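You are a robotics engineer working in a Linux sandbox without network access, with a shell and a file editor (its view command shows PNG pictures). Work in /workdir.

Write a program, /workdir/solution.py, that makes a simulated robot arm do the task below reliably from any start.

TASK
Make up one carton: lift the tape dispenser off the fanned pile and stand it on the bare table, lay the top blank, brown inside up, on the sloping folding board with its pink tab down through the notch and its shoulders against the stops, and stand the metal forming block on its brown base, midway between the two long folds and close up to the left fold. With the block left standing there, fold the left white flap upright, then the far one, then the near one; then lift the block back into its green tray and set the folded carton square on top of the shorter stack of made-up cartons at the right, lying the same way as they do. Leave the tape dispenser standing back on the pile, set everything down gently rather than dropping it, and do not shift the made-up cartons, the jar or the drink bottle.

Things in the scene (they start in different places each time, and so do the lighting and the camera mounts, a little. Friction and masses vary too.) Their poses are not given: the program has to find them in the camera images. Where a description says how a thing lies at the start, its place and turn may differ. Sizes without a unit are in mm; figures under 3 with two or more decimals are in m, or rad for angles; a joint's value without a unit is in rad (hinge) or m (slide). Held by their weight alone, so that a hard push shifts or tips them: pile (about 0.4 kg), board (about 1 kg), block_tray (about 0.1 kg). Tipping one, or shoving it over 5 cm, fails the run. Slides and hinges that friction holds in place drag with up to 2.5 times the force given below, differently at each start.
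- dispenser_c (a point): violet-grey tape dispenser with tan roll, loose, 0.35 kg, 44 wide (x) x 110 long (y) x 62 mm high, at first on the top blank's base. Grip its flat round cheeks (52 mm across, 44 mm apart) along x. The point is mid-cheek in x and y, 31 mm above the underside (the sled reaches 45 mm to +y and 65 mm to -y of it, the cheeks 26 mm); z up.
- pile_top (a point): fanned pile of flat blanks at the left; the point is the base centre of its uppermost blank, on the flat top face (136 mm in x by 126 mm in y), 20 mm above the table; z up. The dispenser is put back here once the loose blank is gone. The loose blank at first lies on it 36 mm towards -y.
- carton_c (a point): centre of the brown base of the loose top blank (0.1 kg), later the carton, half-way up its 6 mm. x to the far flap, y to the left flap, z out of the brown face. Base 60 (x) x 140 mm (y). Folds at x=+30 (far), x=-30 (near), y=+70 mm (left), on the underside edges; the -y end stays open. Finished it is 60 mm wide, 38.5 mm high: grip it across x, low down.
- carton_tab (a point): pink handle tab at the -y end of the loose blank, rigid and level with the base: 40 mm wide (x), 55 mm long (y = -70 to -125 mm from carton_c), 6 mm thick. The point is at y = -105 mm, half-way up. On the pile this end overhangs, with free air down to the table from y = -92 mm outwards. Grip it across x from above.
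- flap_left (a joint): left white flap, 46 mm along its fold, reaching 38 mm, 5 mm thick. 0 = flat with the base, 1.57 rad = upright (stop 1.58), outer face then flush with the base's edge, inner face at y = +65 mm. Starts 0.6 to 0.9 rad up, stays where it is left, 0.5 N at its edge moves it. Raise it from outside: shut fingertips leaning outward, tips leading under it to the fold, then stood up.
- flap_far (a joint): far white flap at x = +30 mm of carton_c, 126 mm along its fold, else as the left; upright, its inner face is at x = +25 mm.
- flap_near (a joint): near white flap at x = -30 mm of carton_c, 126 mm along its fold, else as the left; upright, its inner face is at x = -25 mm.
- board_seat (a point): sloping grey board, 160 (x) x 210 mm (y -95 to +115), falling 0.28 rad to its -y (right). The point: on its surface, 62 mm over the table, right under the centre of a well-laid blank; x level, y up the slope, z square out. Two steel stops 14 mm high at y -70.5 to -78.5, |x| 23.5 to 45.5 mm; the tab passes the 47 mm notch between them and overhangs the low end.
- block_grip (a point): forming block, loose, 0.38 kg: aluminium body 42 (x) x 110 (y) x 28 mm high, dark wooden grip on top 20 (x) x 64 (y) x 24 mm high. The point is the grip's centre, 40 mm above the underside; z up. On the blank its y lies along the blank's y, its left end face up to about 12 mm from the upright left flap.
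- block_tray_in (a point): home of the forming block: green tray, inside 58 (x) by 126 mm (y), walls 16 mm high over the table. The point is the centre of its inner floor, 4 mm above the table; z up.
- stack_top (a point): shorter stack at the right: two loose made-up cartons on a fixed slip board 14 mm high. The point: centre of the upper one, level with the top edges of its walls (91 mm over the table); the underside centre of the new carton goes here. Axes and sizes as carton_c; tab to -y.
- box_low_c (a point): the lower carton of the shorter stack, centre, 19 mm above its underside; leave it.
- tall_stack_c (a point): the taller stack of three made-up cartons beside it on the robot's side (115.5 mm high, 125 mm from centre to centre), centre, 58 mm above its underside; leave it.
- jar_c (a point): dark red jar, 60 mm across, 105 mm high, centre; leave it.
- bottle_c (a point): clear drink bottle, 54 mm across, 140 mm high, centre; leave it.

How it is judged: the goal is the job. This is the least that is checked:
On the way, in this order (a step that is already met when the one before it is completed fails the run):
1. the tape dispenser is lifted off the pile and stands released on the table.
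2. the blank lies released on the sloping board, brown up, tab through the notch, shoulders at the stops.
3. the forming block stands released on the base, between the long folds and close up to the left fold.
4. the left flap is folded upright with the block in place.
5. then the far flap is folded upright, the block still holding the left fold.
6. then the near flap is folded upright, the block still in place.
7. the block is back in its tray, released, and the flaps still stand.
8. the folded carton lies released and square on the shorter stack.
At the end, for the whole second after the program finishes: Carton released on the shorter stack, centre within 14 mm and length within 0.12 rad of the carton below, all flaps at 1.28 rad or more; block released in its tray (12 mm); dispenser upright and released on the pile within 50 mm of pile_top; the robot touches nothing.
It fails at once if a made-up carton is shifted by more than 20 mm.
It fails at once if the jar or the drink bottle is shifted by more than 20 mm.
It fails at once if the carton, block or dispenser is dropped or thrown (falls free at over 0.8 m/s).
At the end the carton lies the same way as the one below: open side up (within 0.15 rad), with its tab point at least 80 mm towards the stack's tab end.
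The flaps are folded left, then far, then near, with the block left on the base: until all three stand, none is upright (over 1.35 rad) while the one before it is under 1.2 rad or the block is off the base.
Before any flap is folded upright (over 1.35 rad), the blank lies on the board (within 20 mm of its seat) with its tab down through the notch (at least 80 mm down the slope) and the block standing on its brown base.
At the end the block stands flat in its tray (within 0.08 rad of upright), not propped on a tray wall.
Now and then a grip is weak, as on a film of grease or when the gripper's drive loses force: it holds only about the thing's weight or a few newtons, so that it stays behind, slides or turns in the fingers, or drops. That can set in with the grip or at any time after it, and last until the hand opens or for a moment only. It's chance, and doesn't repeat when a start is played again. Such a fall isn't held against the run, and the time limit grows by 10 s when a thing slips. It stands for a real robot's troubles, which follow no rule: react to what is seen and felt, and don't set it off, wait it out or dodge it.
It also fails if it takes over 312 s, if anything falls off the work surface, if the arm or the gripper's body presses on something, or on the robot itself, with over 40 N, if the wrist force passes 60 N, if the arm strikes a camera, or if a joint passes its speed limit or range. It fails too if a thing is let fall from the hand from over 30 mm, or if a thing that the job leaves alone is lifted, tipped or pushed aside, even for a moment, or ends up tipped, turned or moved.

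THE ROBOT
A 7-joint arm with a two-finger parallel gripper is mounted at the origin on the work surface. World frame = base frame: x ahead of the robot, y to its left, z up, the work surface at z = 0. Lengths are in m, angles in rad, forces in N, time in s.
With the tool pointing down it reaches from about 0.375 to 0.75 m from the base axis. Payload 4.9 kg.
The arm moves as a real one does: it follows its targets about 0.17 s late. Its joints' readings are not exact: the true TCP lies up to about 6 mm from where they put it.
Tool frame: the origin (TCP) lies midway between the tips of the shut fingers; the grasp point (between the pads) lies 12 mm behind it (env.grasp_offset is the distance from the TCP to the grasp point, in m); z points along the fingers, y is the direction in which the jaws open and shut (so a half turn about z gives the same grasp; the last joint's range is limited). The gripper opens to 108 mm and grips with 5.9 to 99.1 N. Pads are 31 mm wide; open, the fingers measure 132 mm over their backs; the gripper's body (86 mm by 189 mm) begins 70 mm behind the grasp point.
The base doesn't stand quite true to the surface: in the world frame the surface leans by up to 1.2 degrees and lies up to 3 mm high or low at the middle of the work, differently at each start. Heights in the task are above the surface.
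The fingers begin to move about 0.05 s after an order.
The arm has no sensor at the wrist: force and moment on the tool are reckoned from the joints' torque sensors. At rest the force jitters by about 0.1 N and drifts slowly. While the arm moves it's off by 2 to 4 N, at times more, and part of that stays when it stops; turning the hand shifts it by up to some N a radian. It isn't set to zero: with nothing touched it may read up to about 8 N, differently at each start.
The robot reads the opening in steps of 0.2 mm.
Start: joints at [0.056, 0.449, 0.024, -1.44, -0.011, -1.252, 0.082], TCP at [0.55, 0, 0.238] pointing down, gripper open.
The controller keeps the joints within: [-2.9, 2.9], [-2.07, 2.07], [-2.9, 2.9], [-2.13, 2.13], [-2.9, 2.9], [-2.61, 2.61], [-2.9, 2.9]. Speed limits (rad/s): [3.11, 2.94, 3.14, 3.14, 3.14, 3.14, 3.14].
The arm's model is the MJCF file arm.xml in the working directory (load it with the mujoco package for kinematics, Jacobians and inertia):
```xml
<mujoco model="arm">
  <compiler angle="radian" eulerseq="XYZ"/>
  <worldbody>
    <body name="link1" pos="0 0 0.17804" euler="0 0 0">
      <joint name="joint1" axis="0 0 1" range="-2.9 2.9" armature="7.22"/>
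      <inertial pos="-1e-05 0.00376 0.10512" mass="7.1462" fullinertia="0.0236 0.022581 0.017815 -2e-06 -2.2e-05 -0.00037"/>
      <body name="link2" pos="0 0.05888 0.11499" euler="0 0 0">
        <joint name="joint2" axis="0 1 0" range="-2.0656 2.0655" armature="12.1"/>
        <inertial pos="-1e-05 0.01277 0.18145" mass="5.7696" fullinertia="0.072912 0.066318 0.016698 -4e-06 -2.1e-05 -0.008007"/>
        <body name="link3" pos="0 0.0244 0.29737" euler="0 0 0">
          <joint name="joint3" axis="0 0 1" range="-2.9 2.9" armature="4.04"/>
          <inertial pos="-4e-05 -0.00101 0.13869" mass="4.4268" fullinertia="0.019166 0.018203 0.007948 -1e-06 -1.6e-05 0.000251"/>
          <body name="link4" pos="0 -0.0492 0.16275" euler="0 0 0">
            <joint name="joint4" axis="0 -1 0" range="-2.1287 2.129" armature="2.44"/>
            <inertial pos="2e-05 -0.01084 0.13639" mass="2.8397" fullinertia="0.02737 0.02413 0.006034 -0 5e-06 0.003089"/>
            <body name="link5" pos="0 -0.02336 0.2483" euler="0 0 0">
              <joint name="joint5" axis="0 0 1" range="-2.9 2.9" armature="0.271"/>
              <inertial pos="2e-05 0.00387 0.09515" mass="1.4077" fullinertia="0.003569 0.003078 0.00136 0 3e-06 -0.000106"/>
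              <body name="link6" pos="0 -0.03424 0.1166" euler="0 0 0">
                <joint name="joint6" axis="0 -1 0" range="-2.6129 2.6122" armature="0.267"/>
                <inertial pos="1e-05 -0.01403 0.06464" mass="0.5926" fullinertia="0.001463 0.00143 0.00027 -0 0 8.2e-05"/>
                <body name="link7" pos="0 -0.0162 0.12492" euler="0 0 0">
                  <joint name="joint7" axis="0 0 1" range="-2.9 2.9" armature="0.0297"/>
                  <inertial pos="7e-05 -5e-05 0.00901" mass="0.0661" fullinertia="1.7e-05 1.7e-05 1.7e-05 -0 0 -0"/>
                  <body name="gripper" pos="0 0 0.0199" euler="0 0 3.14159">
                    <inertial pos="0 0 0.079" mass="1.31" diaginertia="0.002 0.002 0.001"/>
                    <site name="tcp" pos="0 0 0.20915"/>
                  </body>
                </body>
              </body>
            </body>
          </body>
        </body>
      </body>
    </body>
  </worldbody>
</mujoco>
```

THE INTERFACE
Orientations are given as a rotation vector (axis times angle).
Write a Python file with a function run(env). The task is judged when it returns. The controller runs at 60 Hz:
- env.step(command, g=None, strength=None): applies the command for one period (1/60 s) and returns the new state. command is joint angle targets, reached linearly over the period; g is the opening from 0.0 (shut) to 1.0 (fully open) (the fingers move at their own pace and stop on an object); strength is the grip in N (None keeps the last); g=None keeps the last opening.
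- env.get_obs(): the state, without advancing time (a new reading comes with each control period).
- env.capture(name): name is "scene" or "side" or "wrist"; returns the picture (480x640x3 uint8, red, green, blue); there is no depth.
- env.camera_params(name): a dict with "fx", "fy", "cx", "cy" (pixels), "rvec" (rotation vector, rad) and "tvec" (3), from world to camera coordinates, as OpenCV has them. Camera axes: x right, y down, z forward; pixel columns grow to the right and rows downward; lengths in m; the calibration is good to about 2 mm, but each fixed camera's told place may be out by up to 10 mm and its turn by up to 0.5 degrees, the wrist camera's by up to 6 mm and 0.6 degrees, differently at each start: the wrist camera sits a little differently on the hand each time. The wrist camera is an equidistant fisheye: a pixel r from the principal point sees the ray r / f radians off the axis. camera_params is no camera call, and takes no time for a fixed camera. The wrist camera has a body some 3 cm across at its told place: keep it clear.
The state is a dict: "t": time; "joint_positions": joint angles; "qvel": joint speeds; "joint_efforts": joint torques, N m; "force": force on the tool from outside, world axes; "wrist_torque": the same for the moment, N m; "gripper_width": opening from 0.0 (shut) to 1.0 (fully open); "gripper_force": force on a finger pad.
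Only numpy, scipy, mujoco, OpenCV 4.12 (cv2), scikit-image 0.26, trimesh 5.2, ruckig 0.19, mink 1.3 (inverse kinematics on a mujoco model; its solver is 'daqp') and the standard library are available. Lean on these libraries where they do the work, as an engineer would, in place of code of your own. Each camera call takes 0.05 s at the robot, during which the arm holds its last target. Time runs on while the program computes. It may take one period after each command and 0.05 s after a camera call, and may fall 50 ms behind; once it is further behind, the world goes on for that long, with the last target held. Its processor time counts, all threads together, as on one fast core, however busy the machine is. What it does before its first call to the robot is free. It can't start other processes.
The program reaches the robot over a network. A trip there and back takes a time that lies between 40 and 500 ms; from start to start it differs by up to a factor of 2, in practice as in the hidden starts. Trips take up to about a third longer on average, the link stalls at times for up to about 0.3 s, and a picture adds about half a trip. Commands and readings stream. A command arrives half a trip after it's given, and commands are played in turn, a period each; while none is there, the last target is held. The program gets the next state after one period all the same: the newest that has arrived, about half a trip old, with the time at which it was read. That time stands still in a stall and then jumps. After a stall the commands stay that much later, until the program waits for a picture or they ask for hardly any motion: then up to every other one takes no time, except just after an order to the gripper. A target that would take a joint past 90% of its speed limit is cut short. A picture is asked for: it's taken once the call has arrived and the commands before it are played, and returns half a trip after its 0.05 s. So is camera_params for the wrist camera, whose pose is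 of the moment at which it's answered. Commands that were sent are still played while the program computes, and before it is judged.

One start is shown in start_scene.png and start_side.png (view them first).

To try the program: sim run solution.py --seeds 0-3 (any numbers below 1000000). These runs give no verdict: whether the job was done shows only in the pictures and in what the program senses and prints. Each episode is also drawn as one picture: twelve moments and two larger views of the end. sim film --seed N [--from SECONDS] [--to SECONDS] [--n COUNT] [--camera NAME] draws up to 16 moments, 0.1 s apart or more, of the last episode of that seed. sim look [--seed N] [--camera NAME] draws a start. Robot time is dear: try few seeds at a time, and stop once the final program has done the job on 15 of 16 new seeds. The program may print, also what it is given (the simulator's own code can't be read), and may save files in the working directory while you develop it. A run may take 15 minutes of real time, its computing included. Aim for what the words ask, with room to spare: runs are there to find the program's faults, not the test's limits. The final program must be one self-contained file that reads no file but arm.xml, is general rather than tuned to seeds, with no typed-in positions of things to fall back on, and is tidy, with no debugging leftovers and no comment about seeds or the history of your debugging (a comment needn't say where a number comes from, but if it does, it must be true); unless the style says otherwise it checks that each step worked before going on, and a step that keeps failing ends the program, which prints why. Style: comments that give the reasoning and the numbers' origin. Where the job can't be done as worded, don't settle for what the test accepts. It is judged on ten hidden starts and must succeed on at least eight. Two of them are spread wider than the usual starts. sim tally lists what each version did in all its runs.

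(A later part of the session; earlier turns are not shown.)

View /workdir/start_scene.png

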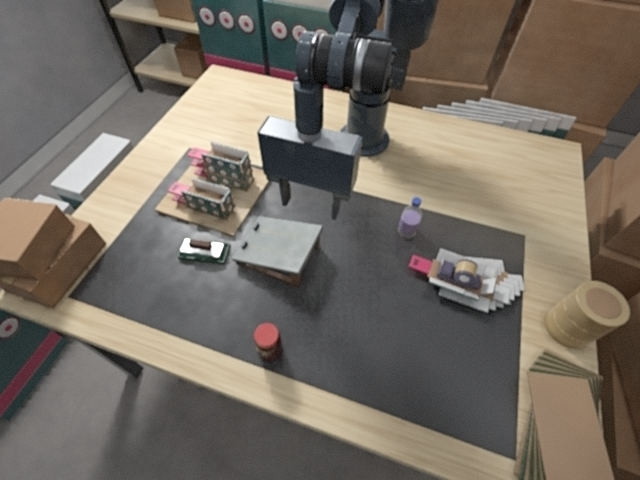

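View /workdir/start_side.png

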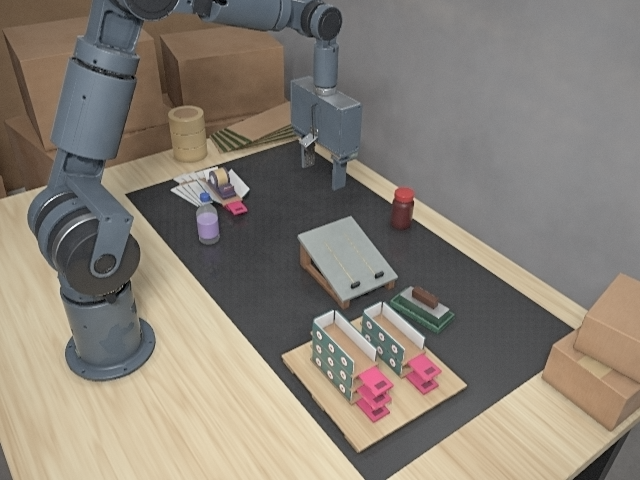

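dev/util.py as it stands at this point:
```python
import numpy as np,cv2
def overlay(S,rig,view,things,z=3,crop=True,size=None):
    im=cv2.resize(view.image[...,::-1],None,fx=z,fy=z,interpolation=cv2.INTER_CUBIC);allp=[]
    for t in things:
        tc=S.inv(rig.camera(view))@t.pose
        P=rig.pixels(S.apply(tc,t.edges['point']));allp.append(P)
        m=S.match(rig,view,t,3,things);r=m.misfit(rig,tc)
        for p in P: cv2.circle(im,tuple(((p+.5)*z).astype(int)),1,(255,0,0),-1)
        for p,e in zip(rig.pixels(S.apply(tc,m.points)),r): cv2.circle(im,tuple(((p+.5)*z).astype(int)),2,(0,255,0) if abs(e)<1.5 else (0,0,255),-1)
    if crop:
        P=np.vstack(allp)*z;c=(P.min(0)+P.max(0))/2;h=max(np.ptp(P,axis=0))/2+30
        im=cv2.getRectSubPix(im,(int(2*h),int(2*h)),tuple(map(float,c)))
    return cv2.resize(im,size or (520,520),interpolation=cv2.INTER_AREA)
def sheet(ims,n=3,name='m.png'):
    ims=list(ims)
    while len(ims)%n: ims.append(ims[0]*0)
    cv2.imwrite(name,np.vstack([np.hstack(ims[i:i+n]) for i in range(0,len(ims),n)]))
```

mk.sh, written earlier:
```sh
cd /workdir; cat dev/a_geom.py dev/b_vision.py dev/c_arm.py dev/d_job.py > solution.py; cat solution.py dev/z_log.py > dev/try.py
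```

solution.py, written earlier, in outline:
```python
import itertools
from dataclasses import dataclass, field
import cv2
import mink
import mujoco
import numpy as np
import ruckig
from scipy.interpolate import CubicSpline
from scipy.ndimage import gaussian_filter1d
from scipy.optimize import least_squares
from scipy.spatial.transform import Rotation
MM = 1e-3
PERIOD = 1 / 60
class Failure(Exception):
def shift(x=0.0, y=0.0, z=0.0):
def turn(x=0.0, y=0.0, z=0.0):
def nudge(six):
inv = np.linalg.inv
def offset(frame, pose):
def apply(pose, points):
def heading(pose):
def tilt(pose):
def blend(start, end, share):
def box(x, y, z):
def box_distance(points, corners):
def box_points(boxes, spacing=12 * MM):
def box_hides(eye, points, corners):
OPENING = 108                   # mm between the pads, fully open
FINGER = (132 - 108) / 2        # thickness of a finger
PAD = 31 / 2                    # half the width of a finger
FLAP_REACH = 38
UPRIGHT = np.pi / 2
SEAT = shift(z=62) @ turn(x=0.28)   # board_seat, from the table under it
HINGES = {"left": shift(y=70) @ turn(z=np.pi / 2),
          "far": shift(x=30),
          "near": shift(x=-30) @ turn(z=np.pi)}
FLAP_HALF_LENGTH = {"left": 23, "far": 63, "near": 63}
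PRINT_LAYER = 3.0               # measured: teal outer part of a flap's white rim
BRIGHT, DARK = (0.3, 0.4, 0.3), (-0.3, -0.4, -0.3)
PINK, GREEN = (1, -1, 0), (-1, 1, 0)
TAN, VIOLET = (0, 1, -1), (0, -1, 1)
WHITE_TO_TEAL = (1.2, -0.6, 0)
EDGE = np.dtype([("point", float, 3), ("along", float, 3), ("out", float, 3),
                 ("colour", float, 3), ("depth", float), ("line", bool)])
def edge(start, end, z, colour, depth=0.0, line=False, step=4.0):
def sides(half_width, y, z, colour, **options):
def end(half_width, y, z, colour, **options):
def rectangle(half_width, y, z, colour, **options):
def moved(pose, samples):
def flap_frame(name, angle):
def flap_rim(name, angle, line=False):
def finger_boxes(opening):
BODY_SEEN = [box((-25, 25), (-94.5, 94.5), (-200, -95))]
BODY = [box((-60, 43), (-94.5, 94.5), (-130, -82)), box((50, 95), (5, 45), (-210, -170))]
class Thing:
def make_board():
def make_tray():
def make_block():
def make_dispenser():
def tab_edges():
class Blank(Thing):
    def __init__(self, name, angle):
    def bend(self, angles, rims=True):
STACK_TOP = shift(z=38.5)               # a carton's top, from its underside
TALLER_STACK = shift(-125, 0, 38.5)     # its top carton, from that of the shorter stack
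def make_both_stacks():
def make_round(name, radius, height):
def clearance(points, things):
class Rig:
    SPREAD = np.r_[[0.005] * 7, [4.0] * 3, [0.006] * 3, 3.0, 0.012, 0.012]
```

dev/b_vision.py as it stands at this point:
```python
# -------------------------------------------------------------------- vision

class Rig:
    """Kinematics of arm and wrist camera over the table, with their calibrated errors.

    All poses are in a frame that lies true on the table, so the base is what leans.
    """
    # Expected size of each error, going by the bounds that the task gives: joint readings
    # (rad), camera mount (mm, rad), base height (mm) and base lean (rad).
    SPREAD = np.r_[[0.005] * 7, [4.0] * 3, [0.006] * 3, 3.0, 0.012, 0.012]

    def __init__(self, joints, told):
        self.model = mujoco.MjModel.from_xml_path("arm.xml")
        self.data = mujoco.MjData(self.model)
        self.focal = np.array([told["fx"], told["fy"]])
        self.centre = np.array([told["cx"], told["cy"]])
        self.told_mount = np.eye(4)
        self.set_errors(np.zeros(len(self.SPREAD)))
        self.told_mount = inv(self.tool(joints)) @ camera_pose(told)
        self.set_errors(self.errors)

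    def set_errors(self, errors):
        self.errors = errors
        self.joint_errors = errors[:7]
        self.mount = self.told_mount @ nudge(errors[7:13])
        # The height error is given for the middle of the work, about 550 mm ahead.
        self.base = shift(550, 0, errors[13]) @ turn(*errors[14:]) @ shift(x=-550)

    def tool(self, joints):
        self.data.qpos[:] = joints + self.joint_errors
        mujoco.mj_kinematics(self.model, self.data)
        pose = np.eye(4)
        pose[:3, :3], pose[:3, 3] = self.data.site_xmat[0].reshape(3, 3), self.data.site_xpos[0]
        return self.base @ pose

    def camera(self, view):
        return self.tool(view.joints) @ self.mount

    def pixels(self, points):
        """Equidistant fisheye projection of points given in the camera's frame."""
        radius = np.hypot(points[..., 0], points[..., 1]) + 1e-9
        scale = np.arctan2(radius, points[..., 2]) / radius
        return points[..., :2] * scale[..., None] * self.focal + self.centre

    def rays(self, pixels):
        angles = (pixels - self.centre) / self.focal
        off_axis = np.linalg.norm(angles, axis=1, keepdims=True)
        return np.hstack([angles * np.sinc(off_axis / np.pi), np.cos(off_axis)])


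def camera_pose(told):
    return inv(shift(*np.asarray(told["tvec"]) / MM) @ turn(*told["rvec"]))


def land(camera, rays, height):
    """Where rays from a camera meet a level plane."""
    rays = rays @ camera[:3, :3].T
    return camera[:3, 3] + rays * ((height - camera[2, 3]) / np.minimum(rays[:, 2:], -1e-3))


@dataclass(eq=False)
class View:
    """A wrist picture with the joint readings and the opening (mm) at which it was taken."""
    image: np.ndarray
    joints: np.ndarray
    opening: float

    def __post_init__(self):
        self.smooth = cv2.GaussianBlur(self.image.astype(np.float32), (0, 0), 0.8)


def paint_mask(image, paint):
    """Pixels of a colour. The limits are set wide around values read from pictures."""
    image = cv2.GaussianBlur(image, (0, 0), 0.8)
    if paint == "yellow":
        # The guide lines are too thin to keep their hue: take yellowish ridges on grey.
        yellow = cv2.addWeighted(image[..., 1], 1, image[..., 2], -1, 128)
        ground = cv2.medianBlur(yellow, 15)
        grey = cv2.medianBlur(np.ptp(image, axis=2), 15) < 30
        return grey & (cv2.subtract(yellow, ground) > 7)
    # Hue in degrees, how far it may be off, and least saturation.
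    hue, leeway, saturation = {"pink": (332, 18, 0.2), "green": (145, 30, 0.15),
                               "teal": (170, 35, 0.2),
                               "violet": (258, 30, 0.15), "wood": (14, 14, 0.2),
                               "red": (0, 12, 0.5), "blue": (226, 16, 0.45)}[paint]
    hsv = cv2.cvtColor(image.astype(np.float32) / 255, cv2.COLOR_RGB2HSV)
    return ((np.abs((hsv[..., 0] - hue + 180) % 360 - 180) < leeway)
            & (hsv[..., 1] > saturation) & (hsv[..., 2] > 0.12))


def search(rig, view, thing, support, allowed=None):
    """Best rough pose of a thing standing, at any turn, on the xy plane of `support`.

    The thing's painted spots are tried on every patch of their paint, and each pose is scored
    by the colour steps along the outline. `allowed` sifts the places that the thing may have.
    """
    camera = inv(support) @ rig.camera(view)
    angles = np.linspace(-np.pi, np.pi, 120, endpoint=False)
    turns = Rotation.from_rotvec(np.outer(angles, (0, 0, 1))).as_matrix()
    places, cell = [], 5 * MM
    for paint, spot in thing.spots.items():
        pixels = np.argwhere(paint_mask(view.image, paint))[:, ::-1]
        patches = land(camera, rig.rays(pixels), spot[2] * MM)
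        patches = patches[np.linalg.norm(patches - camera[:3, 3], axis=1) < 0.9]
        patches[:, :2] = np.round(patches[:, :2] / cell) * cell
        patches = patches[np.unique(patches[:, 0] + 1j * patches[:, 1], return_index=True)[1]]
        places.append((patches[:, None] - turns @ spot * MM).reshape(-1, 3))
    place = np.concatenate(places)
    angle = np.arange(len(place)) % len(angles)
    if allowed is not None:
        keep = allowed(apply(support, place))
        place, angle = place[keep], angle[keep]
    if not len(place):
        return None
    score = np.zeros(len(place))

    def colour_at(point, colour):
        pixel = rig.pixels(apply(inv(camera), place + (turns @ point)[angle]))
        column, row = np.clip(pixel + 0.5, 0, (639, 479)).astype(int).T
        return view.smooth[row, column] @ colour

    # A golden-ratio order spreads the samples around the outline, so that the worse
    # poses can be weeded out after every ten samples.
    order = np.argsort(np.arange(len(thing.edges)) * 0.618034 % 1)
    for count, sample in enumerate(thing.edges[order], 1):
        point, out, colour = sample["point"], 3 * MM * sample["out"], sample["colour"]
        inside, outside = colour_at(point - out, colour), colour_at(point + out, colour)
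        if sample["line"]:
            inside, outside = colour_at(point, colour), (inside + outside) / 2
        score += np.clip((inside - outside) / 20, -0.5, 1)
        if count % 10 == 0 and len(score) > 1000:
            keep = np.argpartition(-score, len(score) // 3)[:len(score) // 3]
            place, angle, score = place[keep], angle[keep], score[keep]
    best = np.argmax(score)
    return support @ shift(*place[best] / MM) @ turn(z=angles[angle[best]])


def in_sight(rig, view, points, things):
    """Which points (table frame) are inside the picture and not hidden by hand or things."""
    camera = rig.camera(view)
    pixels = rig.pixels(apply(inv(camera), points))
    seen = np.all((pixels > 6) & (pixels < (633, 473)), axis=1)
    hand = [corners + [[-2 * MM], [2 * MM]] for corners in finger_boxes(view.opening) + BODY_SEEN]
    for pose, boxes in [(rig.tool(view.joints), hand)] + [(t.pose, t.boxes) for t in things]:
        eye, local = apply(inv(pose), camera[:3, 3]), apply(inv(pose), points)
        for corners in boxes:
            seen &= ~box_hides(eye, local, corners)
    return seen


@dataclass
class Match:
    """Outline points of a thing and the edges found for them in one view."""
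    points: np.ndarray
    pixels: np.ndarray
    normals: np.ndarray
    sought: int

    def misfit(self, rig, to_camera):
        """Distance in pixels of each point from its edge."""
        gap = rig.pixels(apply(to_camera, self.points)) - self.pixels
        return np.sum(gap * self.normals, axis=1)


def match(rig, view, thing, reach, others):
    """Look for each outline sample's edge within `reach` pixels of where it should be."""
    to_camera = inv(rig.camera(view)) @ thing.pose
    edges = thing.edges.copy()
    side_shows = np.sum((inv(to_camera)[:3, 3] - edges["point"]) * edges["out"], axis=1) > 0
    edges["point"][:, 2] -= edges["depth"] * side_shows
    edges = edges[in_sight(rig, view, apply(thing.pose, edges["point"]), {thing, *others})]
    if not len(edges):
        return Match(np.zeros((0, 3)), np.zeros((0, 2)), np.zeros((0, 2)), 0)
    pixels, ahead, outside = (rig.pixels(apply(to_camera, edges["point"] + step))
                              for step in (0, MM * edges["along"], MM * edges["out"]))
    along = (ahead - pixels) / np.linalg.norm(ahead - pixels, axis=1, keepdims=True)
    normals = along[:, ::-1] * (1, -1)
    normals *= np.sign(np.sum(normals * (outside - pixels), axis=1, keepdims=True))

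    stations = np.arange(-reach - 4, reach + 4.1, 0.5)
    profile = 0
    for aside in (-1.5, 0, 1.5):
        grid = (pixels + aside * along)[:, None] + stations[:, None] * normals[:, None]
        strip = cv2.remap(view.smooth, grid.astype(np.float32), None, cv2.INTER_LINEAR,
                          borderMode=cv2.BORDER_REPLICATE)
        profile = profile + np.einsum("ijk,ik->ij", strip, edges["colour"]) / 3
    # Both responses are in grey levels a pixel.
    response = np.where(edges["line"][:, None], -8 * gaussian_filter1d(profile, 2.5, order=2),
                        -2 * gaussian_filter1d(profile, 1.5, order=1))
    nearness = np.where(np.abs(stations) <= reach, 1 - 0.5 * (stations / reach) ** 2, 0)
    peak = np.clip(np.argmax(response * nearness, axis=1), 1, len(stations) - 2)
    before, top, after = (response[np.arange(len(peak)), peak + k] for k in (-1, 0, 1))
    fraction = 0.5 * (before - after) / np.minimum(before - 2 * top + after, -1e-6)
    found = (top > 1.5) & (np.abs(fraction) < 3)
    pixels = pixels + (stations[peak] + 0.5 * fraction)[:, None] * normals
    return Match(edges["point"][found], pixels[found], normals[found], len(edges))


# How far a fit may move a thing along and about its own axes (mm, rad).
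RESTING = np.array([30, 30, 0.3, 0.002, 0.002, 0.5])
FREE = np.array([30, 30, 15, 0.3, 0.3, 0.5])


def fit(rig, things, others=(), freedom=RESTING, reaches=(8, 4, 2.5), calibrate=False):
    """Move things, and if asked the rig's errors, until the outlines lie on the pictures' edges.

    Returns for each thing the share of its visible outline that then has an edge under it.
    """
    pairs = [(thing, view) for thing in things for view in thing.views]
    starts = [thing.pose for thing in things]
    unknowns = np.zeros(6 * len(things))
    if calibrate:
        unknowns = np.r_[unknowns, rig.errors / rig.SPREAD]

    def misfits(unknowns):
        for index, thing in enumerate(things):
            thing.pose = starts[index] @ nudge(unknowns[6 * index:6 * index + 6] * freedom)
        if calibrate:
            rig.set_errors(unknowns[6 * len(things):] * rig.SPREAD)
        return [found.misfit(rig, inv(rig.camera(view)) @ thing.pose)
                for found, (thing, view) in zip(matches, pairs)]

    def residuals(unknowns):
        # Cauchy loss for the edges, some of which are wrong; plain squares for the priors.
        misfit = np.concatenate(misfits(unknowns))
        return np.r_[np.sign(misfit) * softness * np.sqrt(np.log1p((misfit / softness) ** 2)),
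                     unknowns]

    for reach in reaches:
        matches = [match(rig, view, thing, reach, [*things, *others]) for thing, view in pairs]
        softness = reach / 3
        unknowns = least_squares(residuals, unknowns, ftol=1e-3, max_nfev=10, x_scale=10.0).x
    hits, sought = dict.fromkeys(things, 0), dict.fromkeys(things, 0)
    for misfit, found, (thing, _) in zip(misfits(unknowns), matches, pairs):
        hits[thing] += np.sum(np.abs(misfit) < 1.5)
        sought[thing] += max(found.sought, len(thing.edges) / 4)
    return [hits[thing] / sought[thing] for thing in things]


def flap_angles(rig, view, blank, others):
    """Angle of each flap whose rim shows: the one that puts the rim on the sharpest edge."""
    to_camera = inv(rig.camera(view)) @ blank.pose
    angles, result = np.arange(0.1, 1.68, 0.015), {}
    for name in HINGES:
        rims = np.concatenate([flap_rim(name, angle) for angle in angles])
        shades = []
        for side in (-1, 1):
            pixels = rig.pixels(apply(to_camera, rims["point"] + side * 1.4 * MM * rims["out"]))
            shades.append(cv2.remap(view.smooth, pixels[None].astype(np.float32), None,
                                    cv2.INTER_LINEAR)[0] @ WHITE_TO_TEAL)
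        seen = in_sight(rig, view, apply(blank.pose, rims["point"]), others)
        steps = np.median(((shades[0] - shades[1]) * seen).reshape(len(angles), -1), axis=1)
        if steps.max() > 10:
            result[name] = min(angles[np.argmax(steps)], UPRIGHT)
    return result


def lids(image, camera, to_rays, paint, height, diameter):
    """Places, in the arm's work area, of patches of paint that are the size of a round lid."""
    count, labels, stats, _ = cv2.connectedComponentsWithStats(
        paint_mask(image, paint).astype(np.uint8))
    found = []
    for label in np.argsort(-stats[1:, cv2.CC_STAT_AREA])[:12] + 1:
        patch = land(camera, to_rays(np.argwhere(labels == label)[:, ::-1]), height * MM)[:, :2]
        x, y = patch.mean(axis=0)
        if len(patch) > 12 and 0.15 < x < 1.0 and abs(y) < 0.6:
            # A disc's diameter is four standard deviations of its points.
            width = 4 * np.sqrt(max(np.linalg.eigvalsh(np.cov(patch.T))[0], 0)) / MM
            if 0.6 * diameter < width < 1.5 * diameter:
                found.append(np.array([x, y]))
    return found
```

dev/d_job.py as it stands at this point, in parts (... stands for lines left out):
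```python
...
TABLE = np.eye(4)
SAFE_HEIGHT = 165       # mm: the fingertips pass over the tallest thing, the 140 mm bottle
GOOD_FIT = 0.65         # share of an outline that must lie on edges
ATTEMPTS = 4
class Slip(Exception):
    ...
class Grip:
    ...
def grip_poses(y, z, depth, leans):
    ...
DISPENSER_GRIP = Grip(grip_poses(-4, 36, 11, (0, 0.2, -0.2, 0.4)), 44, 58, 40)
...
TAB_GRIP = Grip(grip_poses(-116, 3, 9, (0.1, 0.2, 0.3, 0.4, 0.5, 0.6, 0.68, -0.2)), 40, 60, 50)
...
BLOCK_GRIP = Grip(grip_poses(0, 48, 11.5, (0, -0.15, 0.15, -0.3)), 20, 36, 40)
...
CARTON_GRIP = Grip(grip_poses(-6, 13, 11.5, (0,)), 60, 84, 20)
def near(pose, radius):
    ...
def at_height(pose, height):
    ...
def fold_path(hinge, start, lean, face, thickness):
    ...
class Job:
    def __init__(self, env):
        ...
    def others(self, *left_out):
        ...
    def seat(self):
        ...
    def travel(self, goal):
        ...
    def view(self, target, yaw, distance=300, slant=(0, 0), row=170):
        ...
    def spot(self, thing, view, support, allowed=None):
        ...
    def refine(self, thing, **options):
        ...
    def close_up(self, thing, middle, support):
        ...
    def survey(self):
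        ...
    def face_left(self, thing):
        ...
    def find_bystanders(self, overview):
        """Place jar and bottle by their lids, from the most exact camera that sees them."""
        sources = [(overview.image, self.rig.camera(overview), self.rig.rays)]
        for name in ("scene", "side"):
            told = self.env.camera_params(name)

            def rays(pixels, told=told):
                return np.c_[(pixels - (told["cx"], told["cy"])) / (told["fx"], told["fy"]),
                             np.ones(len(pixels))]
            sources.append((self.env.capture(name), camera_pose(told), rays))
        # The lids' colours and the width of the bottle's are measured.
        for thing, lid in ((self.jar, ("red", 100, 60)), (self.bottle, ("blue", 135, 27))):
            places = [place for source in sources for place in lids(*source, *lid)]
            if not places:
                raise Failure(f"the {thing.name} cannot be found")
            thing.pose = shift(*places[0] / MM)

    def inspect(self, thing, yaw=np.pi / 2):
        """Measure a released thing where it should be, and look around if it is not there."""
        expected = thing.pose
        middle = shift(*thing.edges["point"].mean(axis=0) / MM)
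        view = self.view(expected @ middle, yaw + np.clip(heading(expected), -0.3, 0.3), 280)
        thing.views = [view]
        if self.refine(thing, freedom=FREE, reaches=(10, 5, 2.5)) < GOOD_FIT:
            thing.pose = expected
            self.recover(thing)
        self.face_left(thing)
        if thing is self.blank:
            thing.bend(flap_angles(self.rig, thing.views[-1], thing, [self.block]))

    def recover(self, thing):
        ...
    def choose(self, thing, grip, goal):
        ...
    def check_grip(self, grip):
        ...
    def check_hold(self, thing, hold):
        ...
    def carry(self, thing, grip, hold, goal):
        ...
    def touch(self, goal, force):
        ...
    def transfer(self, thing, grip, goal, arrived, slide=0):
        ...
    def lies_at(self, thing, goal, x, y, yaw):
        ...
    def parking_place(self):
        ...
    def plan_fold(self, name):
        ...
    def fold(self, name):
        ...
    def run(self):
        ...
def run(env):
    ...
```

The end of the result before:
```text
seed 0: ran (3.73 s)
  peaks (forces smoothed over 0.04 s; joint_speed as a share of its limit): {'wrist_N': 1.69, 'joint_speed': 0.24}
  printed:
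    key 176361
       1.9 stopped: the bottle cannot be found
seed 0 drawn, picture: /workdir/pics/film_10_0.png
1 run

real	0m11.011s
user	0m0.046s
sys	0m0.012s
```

```bash
cd /workdir; cat > dev/t4.py <<'E'
import sys,pickle,time,glob;sys.path[:0]=['.','dev']
import solution as S;from solution import *;from util import *
np.set_printoptions(precision=3,suppress=True,linewidth=190,legacy='1.25')
sets=[pickle.load(open(f,'rb'))[0][2:] for f in sorted(glob.glob('d/p2_*'))]+[[(d['im'],d['c']) for d in pickle.load(open(f,'rb'))[0][:2]] for f in sorted(glob.glob('d/p1_*'))]
for F in sets:
  for im,told in F:
    rays=lambda p:np.c_[(p - (told["cx"], told["cy"])) / (told["fx"], told["fy"]),np.ones(len(p))]
    for paint,h in(('red',100),('blue',135)):
        n,l,st,_=cv2.connectedComponentsWithStats(paint_mask(im,paint).astype(np.uint8));o=[]
        hsv=cv2.cvtColor(im.astype(np.float32)/255,cv2.COLOR_RGB2HSV)
        for i in range(1,n):
            p=land(camera_pose(told),rays(np.argwhere(l==i)[:,::-1]),h*MM)[:,:2];x,y=p.mean(0)
            if len(p)>8 and .15<x<1 and abs(y)<.6:o.append((p.mean(0),len(p),(4e3*np.sqrt(np.linalg.eigvalsh(np.cov(p.T)))).round(),np.median(hsv[l==i],0).round(2)))
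        print(paint,*o)
  print()
E
python dev/t4.py
```

```text
red (array([0.845, 0.09 ]), 279, array([40., 42.]), array([0.99, 0.52, 0.9 ], dtype=float32))
blue
red (array([0.845, 0.093]), 204, array([48., 83.]), array([0.  , 0.59, 0.48], dtype=float32)) (array([0.79 , 0.034]), 11, array([ 8., 33.]), array([3.16, 0.57, 0.13], dtype=float32)) (array([ 0.462, -0.492]), 87, array([27., 86.]), array([350.  ,   0.61,   0.25], dtype=float32)) (array([ 0.369, -0.464]), 49, array([14., 63.]), array([350.2 ,   0.59,   0.3 ], dtype=float32)) (array([ 0.338, -0.504]), 70, array([ 8., 61.]), array([349.89,   0.61,   0.23], dtype=float32))
blue (array([0.406, 0.238]), 43, array([17., 39.]), array([226.36,   0.53,   0.36], dtype=float32))

red (array([0.772, 0.079]), 390, array([43., 58.]), array([0.5 , 0.54, 0.86], dtype=float32)) (array([ 0.986, -0.431]), 43, array([15., 22.]), array([348.42,   0.52,   0.42], dtype=float32))
blue
red (array([0.773, 0.081]), 147, array([42., 68.]), array([1.11, 0.53, 0.78], dtype=float32)) (array([ 0.447, -0.484]), 40, array([14., 27.]), array([351.11,   0.52,   0.42], dtype=float32)) (array([ 0.351, -0.454]), 75, array([18., 35.]), array([350.48,   0.57,   0.35], dtype=float32)) (array([ 0.326, -0.48 ]), 68, array([20., 24.]), array([351.16,   0.56,   0.36], dtype=float32))
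blue (array([0.312, 0.247]), 41, array([17., 38.]), array([225.16,   0.51,   0.67], dtype=float32))

red (array([0.802, 0.002]), 189, array([34., 37.]), array([1.02, 0.52, 0.88], dtype=float32)) (array([0.821, 0.022]), 81, array([16., 46.]), array([6.  , 0.56, 0.36], dtype=float32))
blue
red (array([ 0.792, -0.014]), 225, array([52., 77.]), array([0.59, 0.55, 0.75], dtype=float32)) (array([ 0.436, -0.506]), 81, array([27., 56.]), array([350.14,   0.58,   0.38], dtype=float32)) (array([ 0.344, -0.47 ]), 46, array([13., 40.]), array([349.23,   0.65,   0.25], dtype=float32)) (array([ 0.318, -0.497]), 61, array([22., 35.]), array([349.5 ,   0.64,   0.27], dtype=float32))
blue (array([0.312, 0.195]), 42, array([17., 33.]), array([224.19,   0.51,   0.6 ], dtype=float32))

red (array([0.805, 0.066]), 134, array([27., 33.]), array([0.  , 0.51, 0.76], dtype=float32)) (array([0.817, 0.092]), 15, array([ 5., 21.]), array([2.14, 0.54, 0.27], dtype=float32)) (array([0.833, 0.076]), 33, array([ 9., 23.]), array([8.18, 0.54, 0.3 ], dtype=float32))
blue
red (array([0.818, 0.064]), 177, array([46., 75.]), array([0.72, 0.53, 0.69], dtype=float32)) (array([ 0.446, -0.492]), 60, array([20., 38.]), array([349.59,   0.63,   0.32], dtype=float32)) (array([ 0.351, -0.449]), 51, array([14., 33.]), array([348.26,   0.68,   0.25], dtype=float32)) (array([ 0.327, -0.474]), 42, array([13., 34.]), array([349.52,   0.65,   0.27], dtype=float32))
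blue (array([0.313, 0.274]), 40, array([17., 35.]), array([225.33,   0.5 ,   0.65], dtype=float32))

red (array([0.837, 0.147]), 287, array([39., 41.]), array([0.  , 0.52, 0.76], dtype=float32)) (array([0.862, 0.163]), 21, array([ 7., 28.]), array([9.  , 0.57, 0.3 ], dtype=float32))
blue (array([0.284, 0.251]), 19, array([12., 22.]), array([226.43,   0.49,   0.66], dtype=float32))
red (array([0.828, 0.157]), 184, array([51., 87.]), array([0.56, 0.56, 0.7 ], dtype=float32))
blue (array([0.286, 0.272]), 45, array([19., 37.]), array([224.8 ,   0.51,   0.69], dtype=float32))

red (array([0.814, 0.104]), 226, array([35., 37.]), array([0.  , 0.51, 0.77], dtype=float32)) (array([0.838, 0.116]), 93, array([15., 48.]), array([5.66, 0.57, 0.3 ], dtype=float32))
blue
red (array([0.786, 0.074]), 215, array([50., 79.]), array([0.73, 0.58, 0.63], dtype=float32)) (array([ 0.414, -0.509]), 52, array([16., 59.]), array([350.69,   0.55,   0.36], dtype=float32)) (array([ 0.425, -0.538]), 10, array([ 2., 23.]), array([350.49,   0.51,   0.55], dtype=float32)) (array([ 0.313, -0.474]), 10, array([ 4., 13.]), array([9.83, 0.76, 0.23], dtype=float32))
blue (array([0.295, 0.206]), 40, array([17., 32.]), array([224.78,   0.52,   0.46], dtype=float32))

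red (array([ 0.807, -0.003]), 105, array([27., 30.]), array([0.  , 0.5 , 0.84], dtype=float32))
blue
red (array([ 0.799, -0.013]), 220, array([49., 77.]), array([0.56, 0.57, 0.79], dtype=float32)) (array([ 0.452, -0.474]), 98, array([25., 65.]), array([350.22,   0.59,   0.35], dtype=float32)) (array([ 0.346, -0.467]), 162, array([25., 98.]), array([349.92,   0.59,   0.35], dtype=float32))
blue (array([0.305, 0.233]), 35, array([15., 34.]), array([225.17,   0.5 ,   0.66], dtype=float32))
```

```bash
cd /workdir; cat > dev/ed.py <<'E'
def sub(f,*pairs):
    f='/workdir/dev/'+f;s=open(f).read()
    for a,b in zip(pairs[::2],pairs[1::2]):
        if isinstance(a,tuple):
            i=s.index(a[0]);j=s.index(a[1],i) if a[1] else len(s);s=s[:i]+b+s[j:]
        else:
            assert s.count(a)==1,(s.count(a),a);s=s.replace(a,b)
    open(f,'w').write(s)
E
cd dev; python - <<'E'
from ed import sub
sub('b_vision.py','"red": (0, 12, 0.5), "blue": (226, 16, 0.45)','"red": (1, 7, 0.38), "blue": (226, 14, 0.33)','0.6 * diameter','0.5 * diameter')
sub('d_job.py',('            places = [place for source','    def inspect'),'''            sightings = [lids(*source, *lid) for source in sources]
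            places = [place for seen in sightings for place in seen]
            if not places:
                raise Failure(f"the {thing.name} cannot be found")
            votes = [sum(any(np.linalg.norm(other - place) < 60 * MM for other in seen)
                         for seen in sightings) for place in places]
            thing.pose = shift(*places[np.argmax(votes)] / MM)

''','from the most exact camera that sees them','where the most cameras agree on seeing them')
E
cd ..; sh dev/mk.sh; python dev/t4.py | cut -c1-260;  time sim run dev/try.py --seeds 0
```

```text
red (array([ 0.98 , -0.437]), 10, array([ 3., 26.]), array([355.75,   0.46,   0.42], dtype=float32)) (array([0.847, 0.092]), 542, array([54., 59.]), array([1.  , 0.51, 0.89], dtype=float32))
blue (array([0.395, 0.22 ]), 52, array([21., 29.]), array([227.29,   0.4 ,   0.73], dtype=float32))
red (array([0.824, 0.062]), 491, array([ 48., 234.]), array([0.92, 0.49, 0.25], dtype=float32)) (array([ 0.463, -0.489]), 74, array([27., 95.]), array([7.26, 0.53, 0.27], dtype=float32)) (array([ 0.425, -0.468]), 40, array([ 4., 58.]), array([7.62, 0.46, 0.31]
blue (array([0.408, 0.24 ]), 77, array([26., 48.]), array([226.8 ,   0.5 ,   0.34], dtype=float32))

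red (array([0.77 , 0.078]), 598, array([57., 65.]), array([0.5 , 0.53, 0.85], dtype=float32)) (array([ 0.956, -0.43 ]), 15, array([ 5., 21.]), array([354.78,   0.42,   0.4 ], dtype=float32))
blue
red (array([0.769, 0.078]), 241, array([53., 86.]), array([1.58, 0.52, 0.73], dtype=float32)) (array([ 0.441, -0.48 ]), 111, array([19., 72.]), array([353.08,   0.46,   0.39], dtype=float32)) (array([ 0.333, -0.467]), 132, array([ 24., 107.]), array([8.79, 0.4
blue (array([0.162, 0.567]), 13, array([ 7., 55.]), array([212.31,   0.61,   0.09], dtype=float32)) (array([0.312, 0.248]), 83, array([25., 51.]), array([225.65,   0.45,   0.63], dtype=float32))

red (array([0.548, 0.201]), 17, array([ 4., 56.]), array([354.38,   0.43,   0.5 ], dtype=float32)) (array([0.808, 0.009]), 527, array([51., 79.]), array([1.08, 0.5 , 0.85], dtype=float32))
blue (array([0.329, 0.22 ]), 25, array([13., 23.]), array([226.57,   0.44,   0.62], dtype=float32))
red (array([ 0.752, -0.052]), 646, array([ 51., 218.]), array([0.54, 0.45, 0.39], dtype=float32)) (array([ 0.429, -0.51 ]), 70, array([21., 86.]), array([9.23, 0.54, 0.42], dtype=float32)) (array([ 0.343, -0.467]), 41, array([13., 47.]), array([353.18,   0.5 ,
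blue (array([0.311, 0.196]), 70, array([23., 42.]), array([224.42,   0.49,   0.56], dtype=float32))

red (array([0.808, 0.068]), 478, array([52., 60.]), array([0.  , 0.49, 0.74], dtype=float32)) (array([0.846, 0.093]), 35, array([11., 22.]), array([3.  , 0.43, 0.19], dtype=float32))
blue (array([0.3  , 0.269]), 26, array([13., 25.]), array([228.09,   0.45,   0.58], dtype=float32))
red (array([0.778, 0.022]), 578, array([ 50., 220.]), array([0.67, 0.48, 0.37], dtype=float32)) (array([ 0.497, -0.491]), 10, array([ 0., 35.]), array([355.76,   0.39,   0.85], dtype=float32)) (array([ 0.443, -0.497]), 68, array([19., 89.]), array([7.72, 0.53,
blue (array([0.314, 0.276]), 95, array([27., 52.]), array([225.38,   0.43,   0.6 ], dtype=float32))

red (array([ 0.592, -0.371]), 14, array([11., 17.]), array([355.2 ,   0.46,   0.39], dtype=float32)) (array([0.839, 0.149]), 565, array([55., 57.]), array([0.  , 0.51, 0.75], dtype=float32))
blue (array([0.282, 0.251]), 45, array([18., 32.]), array([227.59,   0.46,   0.64], dtype=float32))
red (array([0.791, 0.114]), 537, array([ 51., 239.]), array([0.  , 0.48, 0.36], dtype=float32)) (array([ 0.351, -0.442]), 12, array([ 9., 28.]), array([355.41,   0.42,   0.73], dtype=float32)) (array([ 0.33 , -0.463]), 14, array([11., 36.]), array([354.9 ,   0
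blue (array([0.285, 0.27 ]), 93, array([30., 48.]), array([224.76,   0.47,   0.63], dtype=float32))

red (array([ 0.454, -0.406]), 14, array([ 8., 44.]), array([353.45,   0.42,   0.58], dtype=float32)) (array([ 0.568, -0.409]), 21, array([10., 45.]), array([354.08,   0.43,   0.54], dtype=float32)) (array([0.514, 0.197]), 12, array([nan, 43.]), array([355.49, 
blue (array([0.303, 0.215]), 16, array([11., 19.]), array([227.9 ,   0.38,   0.56], dtype=float32))
red (array([0.75 , 0.037]), 580, array([ 50., 220.]), array([0.61, 0.46, 0.32], dtype=float32)) (array([ 0.429, -0.517]), 112, array([68., 92.]), array([6.92, 0.47, 0.4 ], dtype=float32)) (array([ 0.382, -0.473]), 36, array([ 4., 60.]), array([8.22, 0.44, 0.4 
blue (array([0.294, 0.206]), 58, array([21., 36.]), array([225.  ,   0.51,   0.44], dtype=float32))

red (array([ 0.975, -0.441]), 84, array([23., 31.]), array([355.61,   0.42,   0.4 ], dtype=float32)) (array([ 0.811, -0.002]), 457, array([52., 59.]), array([0.55, 0.49, 0.84], dtype=float32))
blue (array([0.291, 0.234]), 26, array([14., 25.]), array([228.37,   0.41,   0.63], dtype=float32))
red (array([ 0.762, -0.048]), 579, array([ 49., 215.]), array([0.58, 0.47, 0.42], dtype=float32)) (array([ 0.449, -0.476]), 68, array([25., 88.]), array([7.17, 0.52, 0.42], dtype=float32)) (array([ 0.343, -0.47 ]), 109, array([ 26., 116.]), array([7.06, 0.51, 
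blue (array([0.307, 0.235]), 80, array([24., 50.]), array([225.52,   0.45,   0.62], dtype=float32))

seed 0: ran (104.82 s, 1.77 s of it while the program computed)
  peaks (forces smoothed over 0.04 s; joint_speed as a share of its limit): {'wrist_N': 20.3, 'joint_speed': 0.47}
  printed:
    key 176361
       5.3 lowfit board [0.649]
      13.8 lowfit shorter stack [0.759]
      20.6 fit [0.996 0.815 0.995 1.    1.    0.957] [ -0.248  -4.58    2.073   0.965  -0.144   4.645   1.343  -3.781  -2.752  -0.998   2.852   7.612   4.661  -2.667 -10.623  -1.962]
      20.6 board(506 -46 -0.08) tray(640 -139 0.07) block(641 -138 0.09) dispenser(575 306 -0.33) stacks(520 -339 0.09) blank(569 283 -0.27) jar(811 -2 0.00) bottle(291 234 0.00) {'left': 0.85, 'far': 0.625, 'near': 0.8049999999999999}
      25.7    hold dispenser 0.98 [-0.296 -1.827 -4.505 -0.009 -0.015  0.007]
      29.0    hold dispenser 1.0 [-0.597 -2.315 -4.223 -0.017 -0.007 -0.001]
      31.5    touch True [-0.02  -0.014 -1.872 -0.     0.     0.   ]
      34.7    placed dispenser [ 0.076  0.266 -2.541  0.021 -0.002  0.001]
      39.1    hold blank 1.0 [-0.35   0.482 -0.146 -0.013  0.01   0.001]
      43.8    hold blank 1.0 [-0.161  0.633  0.488 -0.014 -0.009  0.001]
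      46.2    touch True [ 0.015  3.001 -0.96   0.    -0.     0.   ]
      49.0    slide False [-0.002 -1.002 -0.461  0.    -0.     0.   ]
      52.4    placed blank [-0.156  0.058  1.277 -0.001  0.021  0.001]
      56.8    hold block 0.92 [-1.081 -0.449 -5.756  0.017 -0.006 -0.007]
      59.8    hold block 0.92 [ 0.139 -1.018 -9.005  0.035 -0.039  0.001]
      62.4    touch True [ 0.012  0.003 -2.378  0.    -0.     0.   ]
      65.5    placed block [ 0.532 -2.617 -6.088 -0.048 -0.024  0.005]
      69.7    hold block 0.94 [ 6.996  2.864  7.848  0.079 -0.237  0.01 ]
      71.9    hold block 0.97 [ 7.247  3.01   8.461  0.079 -0.248  0.004]
      75.0    touch False [-0. -0. -4. -0. -0.  0.]
      78.1    placed block [ 1.282 -2.4   -5.999 -0.038 -0.028  0.006]
      82.5    hold block 1.0 [ 5.037  2.06   4.228  0.066 -0.188  0.007]
      84.7    hold block 1.0 [ 5.29   2.161  4.043  0.07  -0.194  0.005]
      87.8    touch False [-0. -0. -4. -0. -0.  0.]
      90.9    placed block [ 1.112 -1.847 -6.049 -0.031 -0.029  0.004]
      95.1    hold block 1.0 [ 5.502  2.267  5.023  0.062 -0.202  0.007]
      97.2    hold block 1.0 [ 5.809  2.615  4.781  0.075 -0.211  0.004]
     100.3    touch False [-0. -0. -4. -0. -0.  0.]
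     103.4    placed block [ 0.59  -1.807 -6.22  -0.051 -0.024  0.005]
     103.4 stopped: the block is not in place after 4 attempts
seed 0 drawn, picture: /workdir/pics/film_11_0.png
1 run
/workdir/dev/t4.py:13: RuntimeWarning: invalid value encountered in sqrt
  if len(p)>8 and .15<x<1 and abs(y)<.6:o.append((p.mean(0),len(p),(4e3*np.sqrt(np.linalg.eigvalsh(np.cov(p.T)))).round(),np.median(hsv[l==i],0).round(2)))

real	2m42.895s
user	0m0.054s
sys	0m0.009s
```

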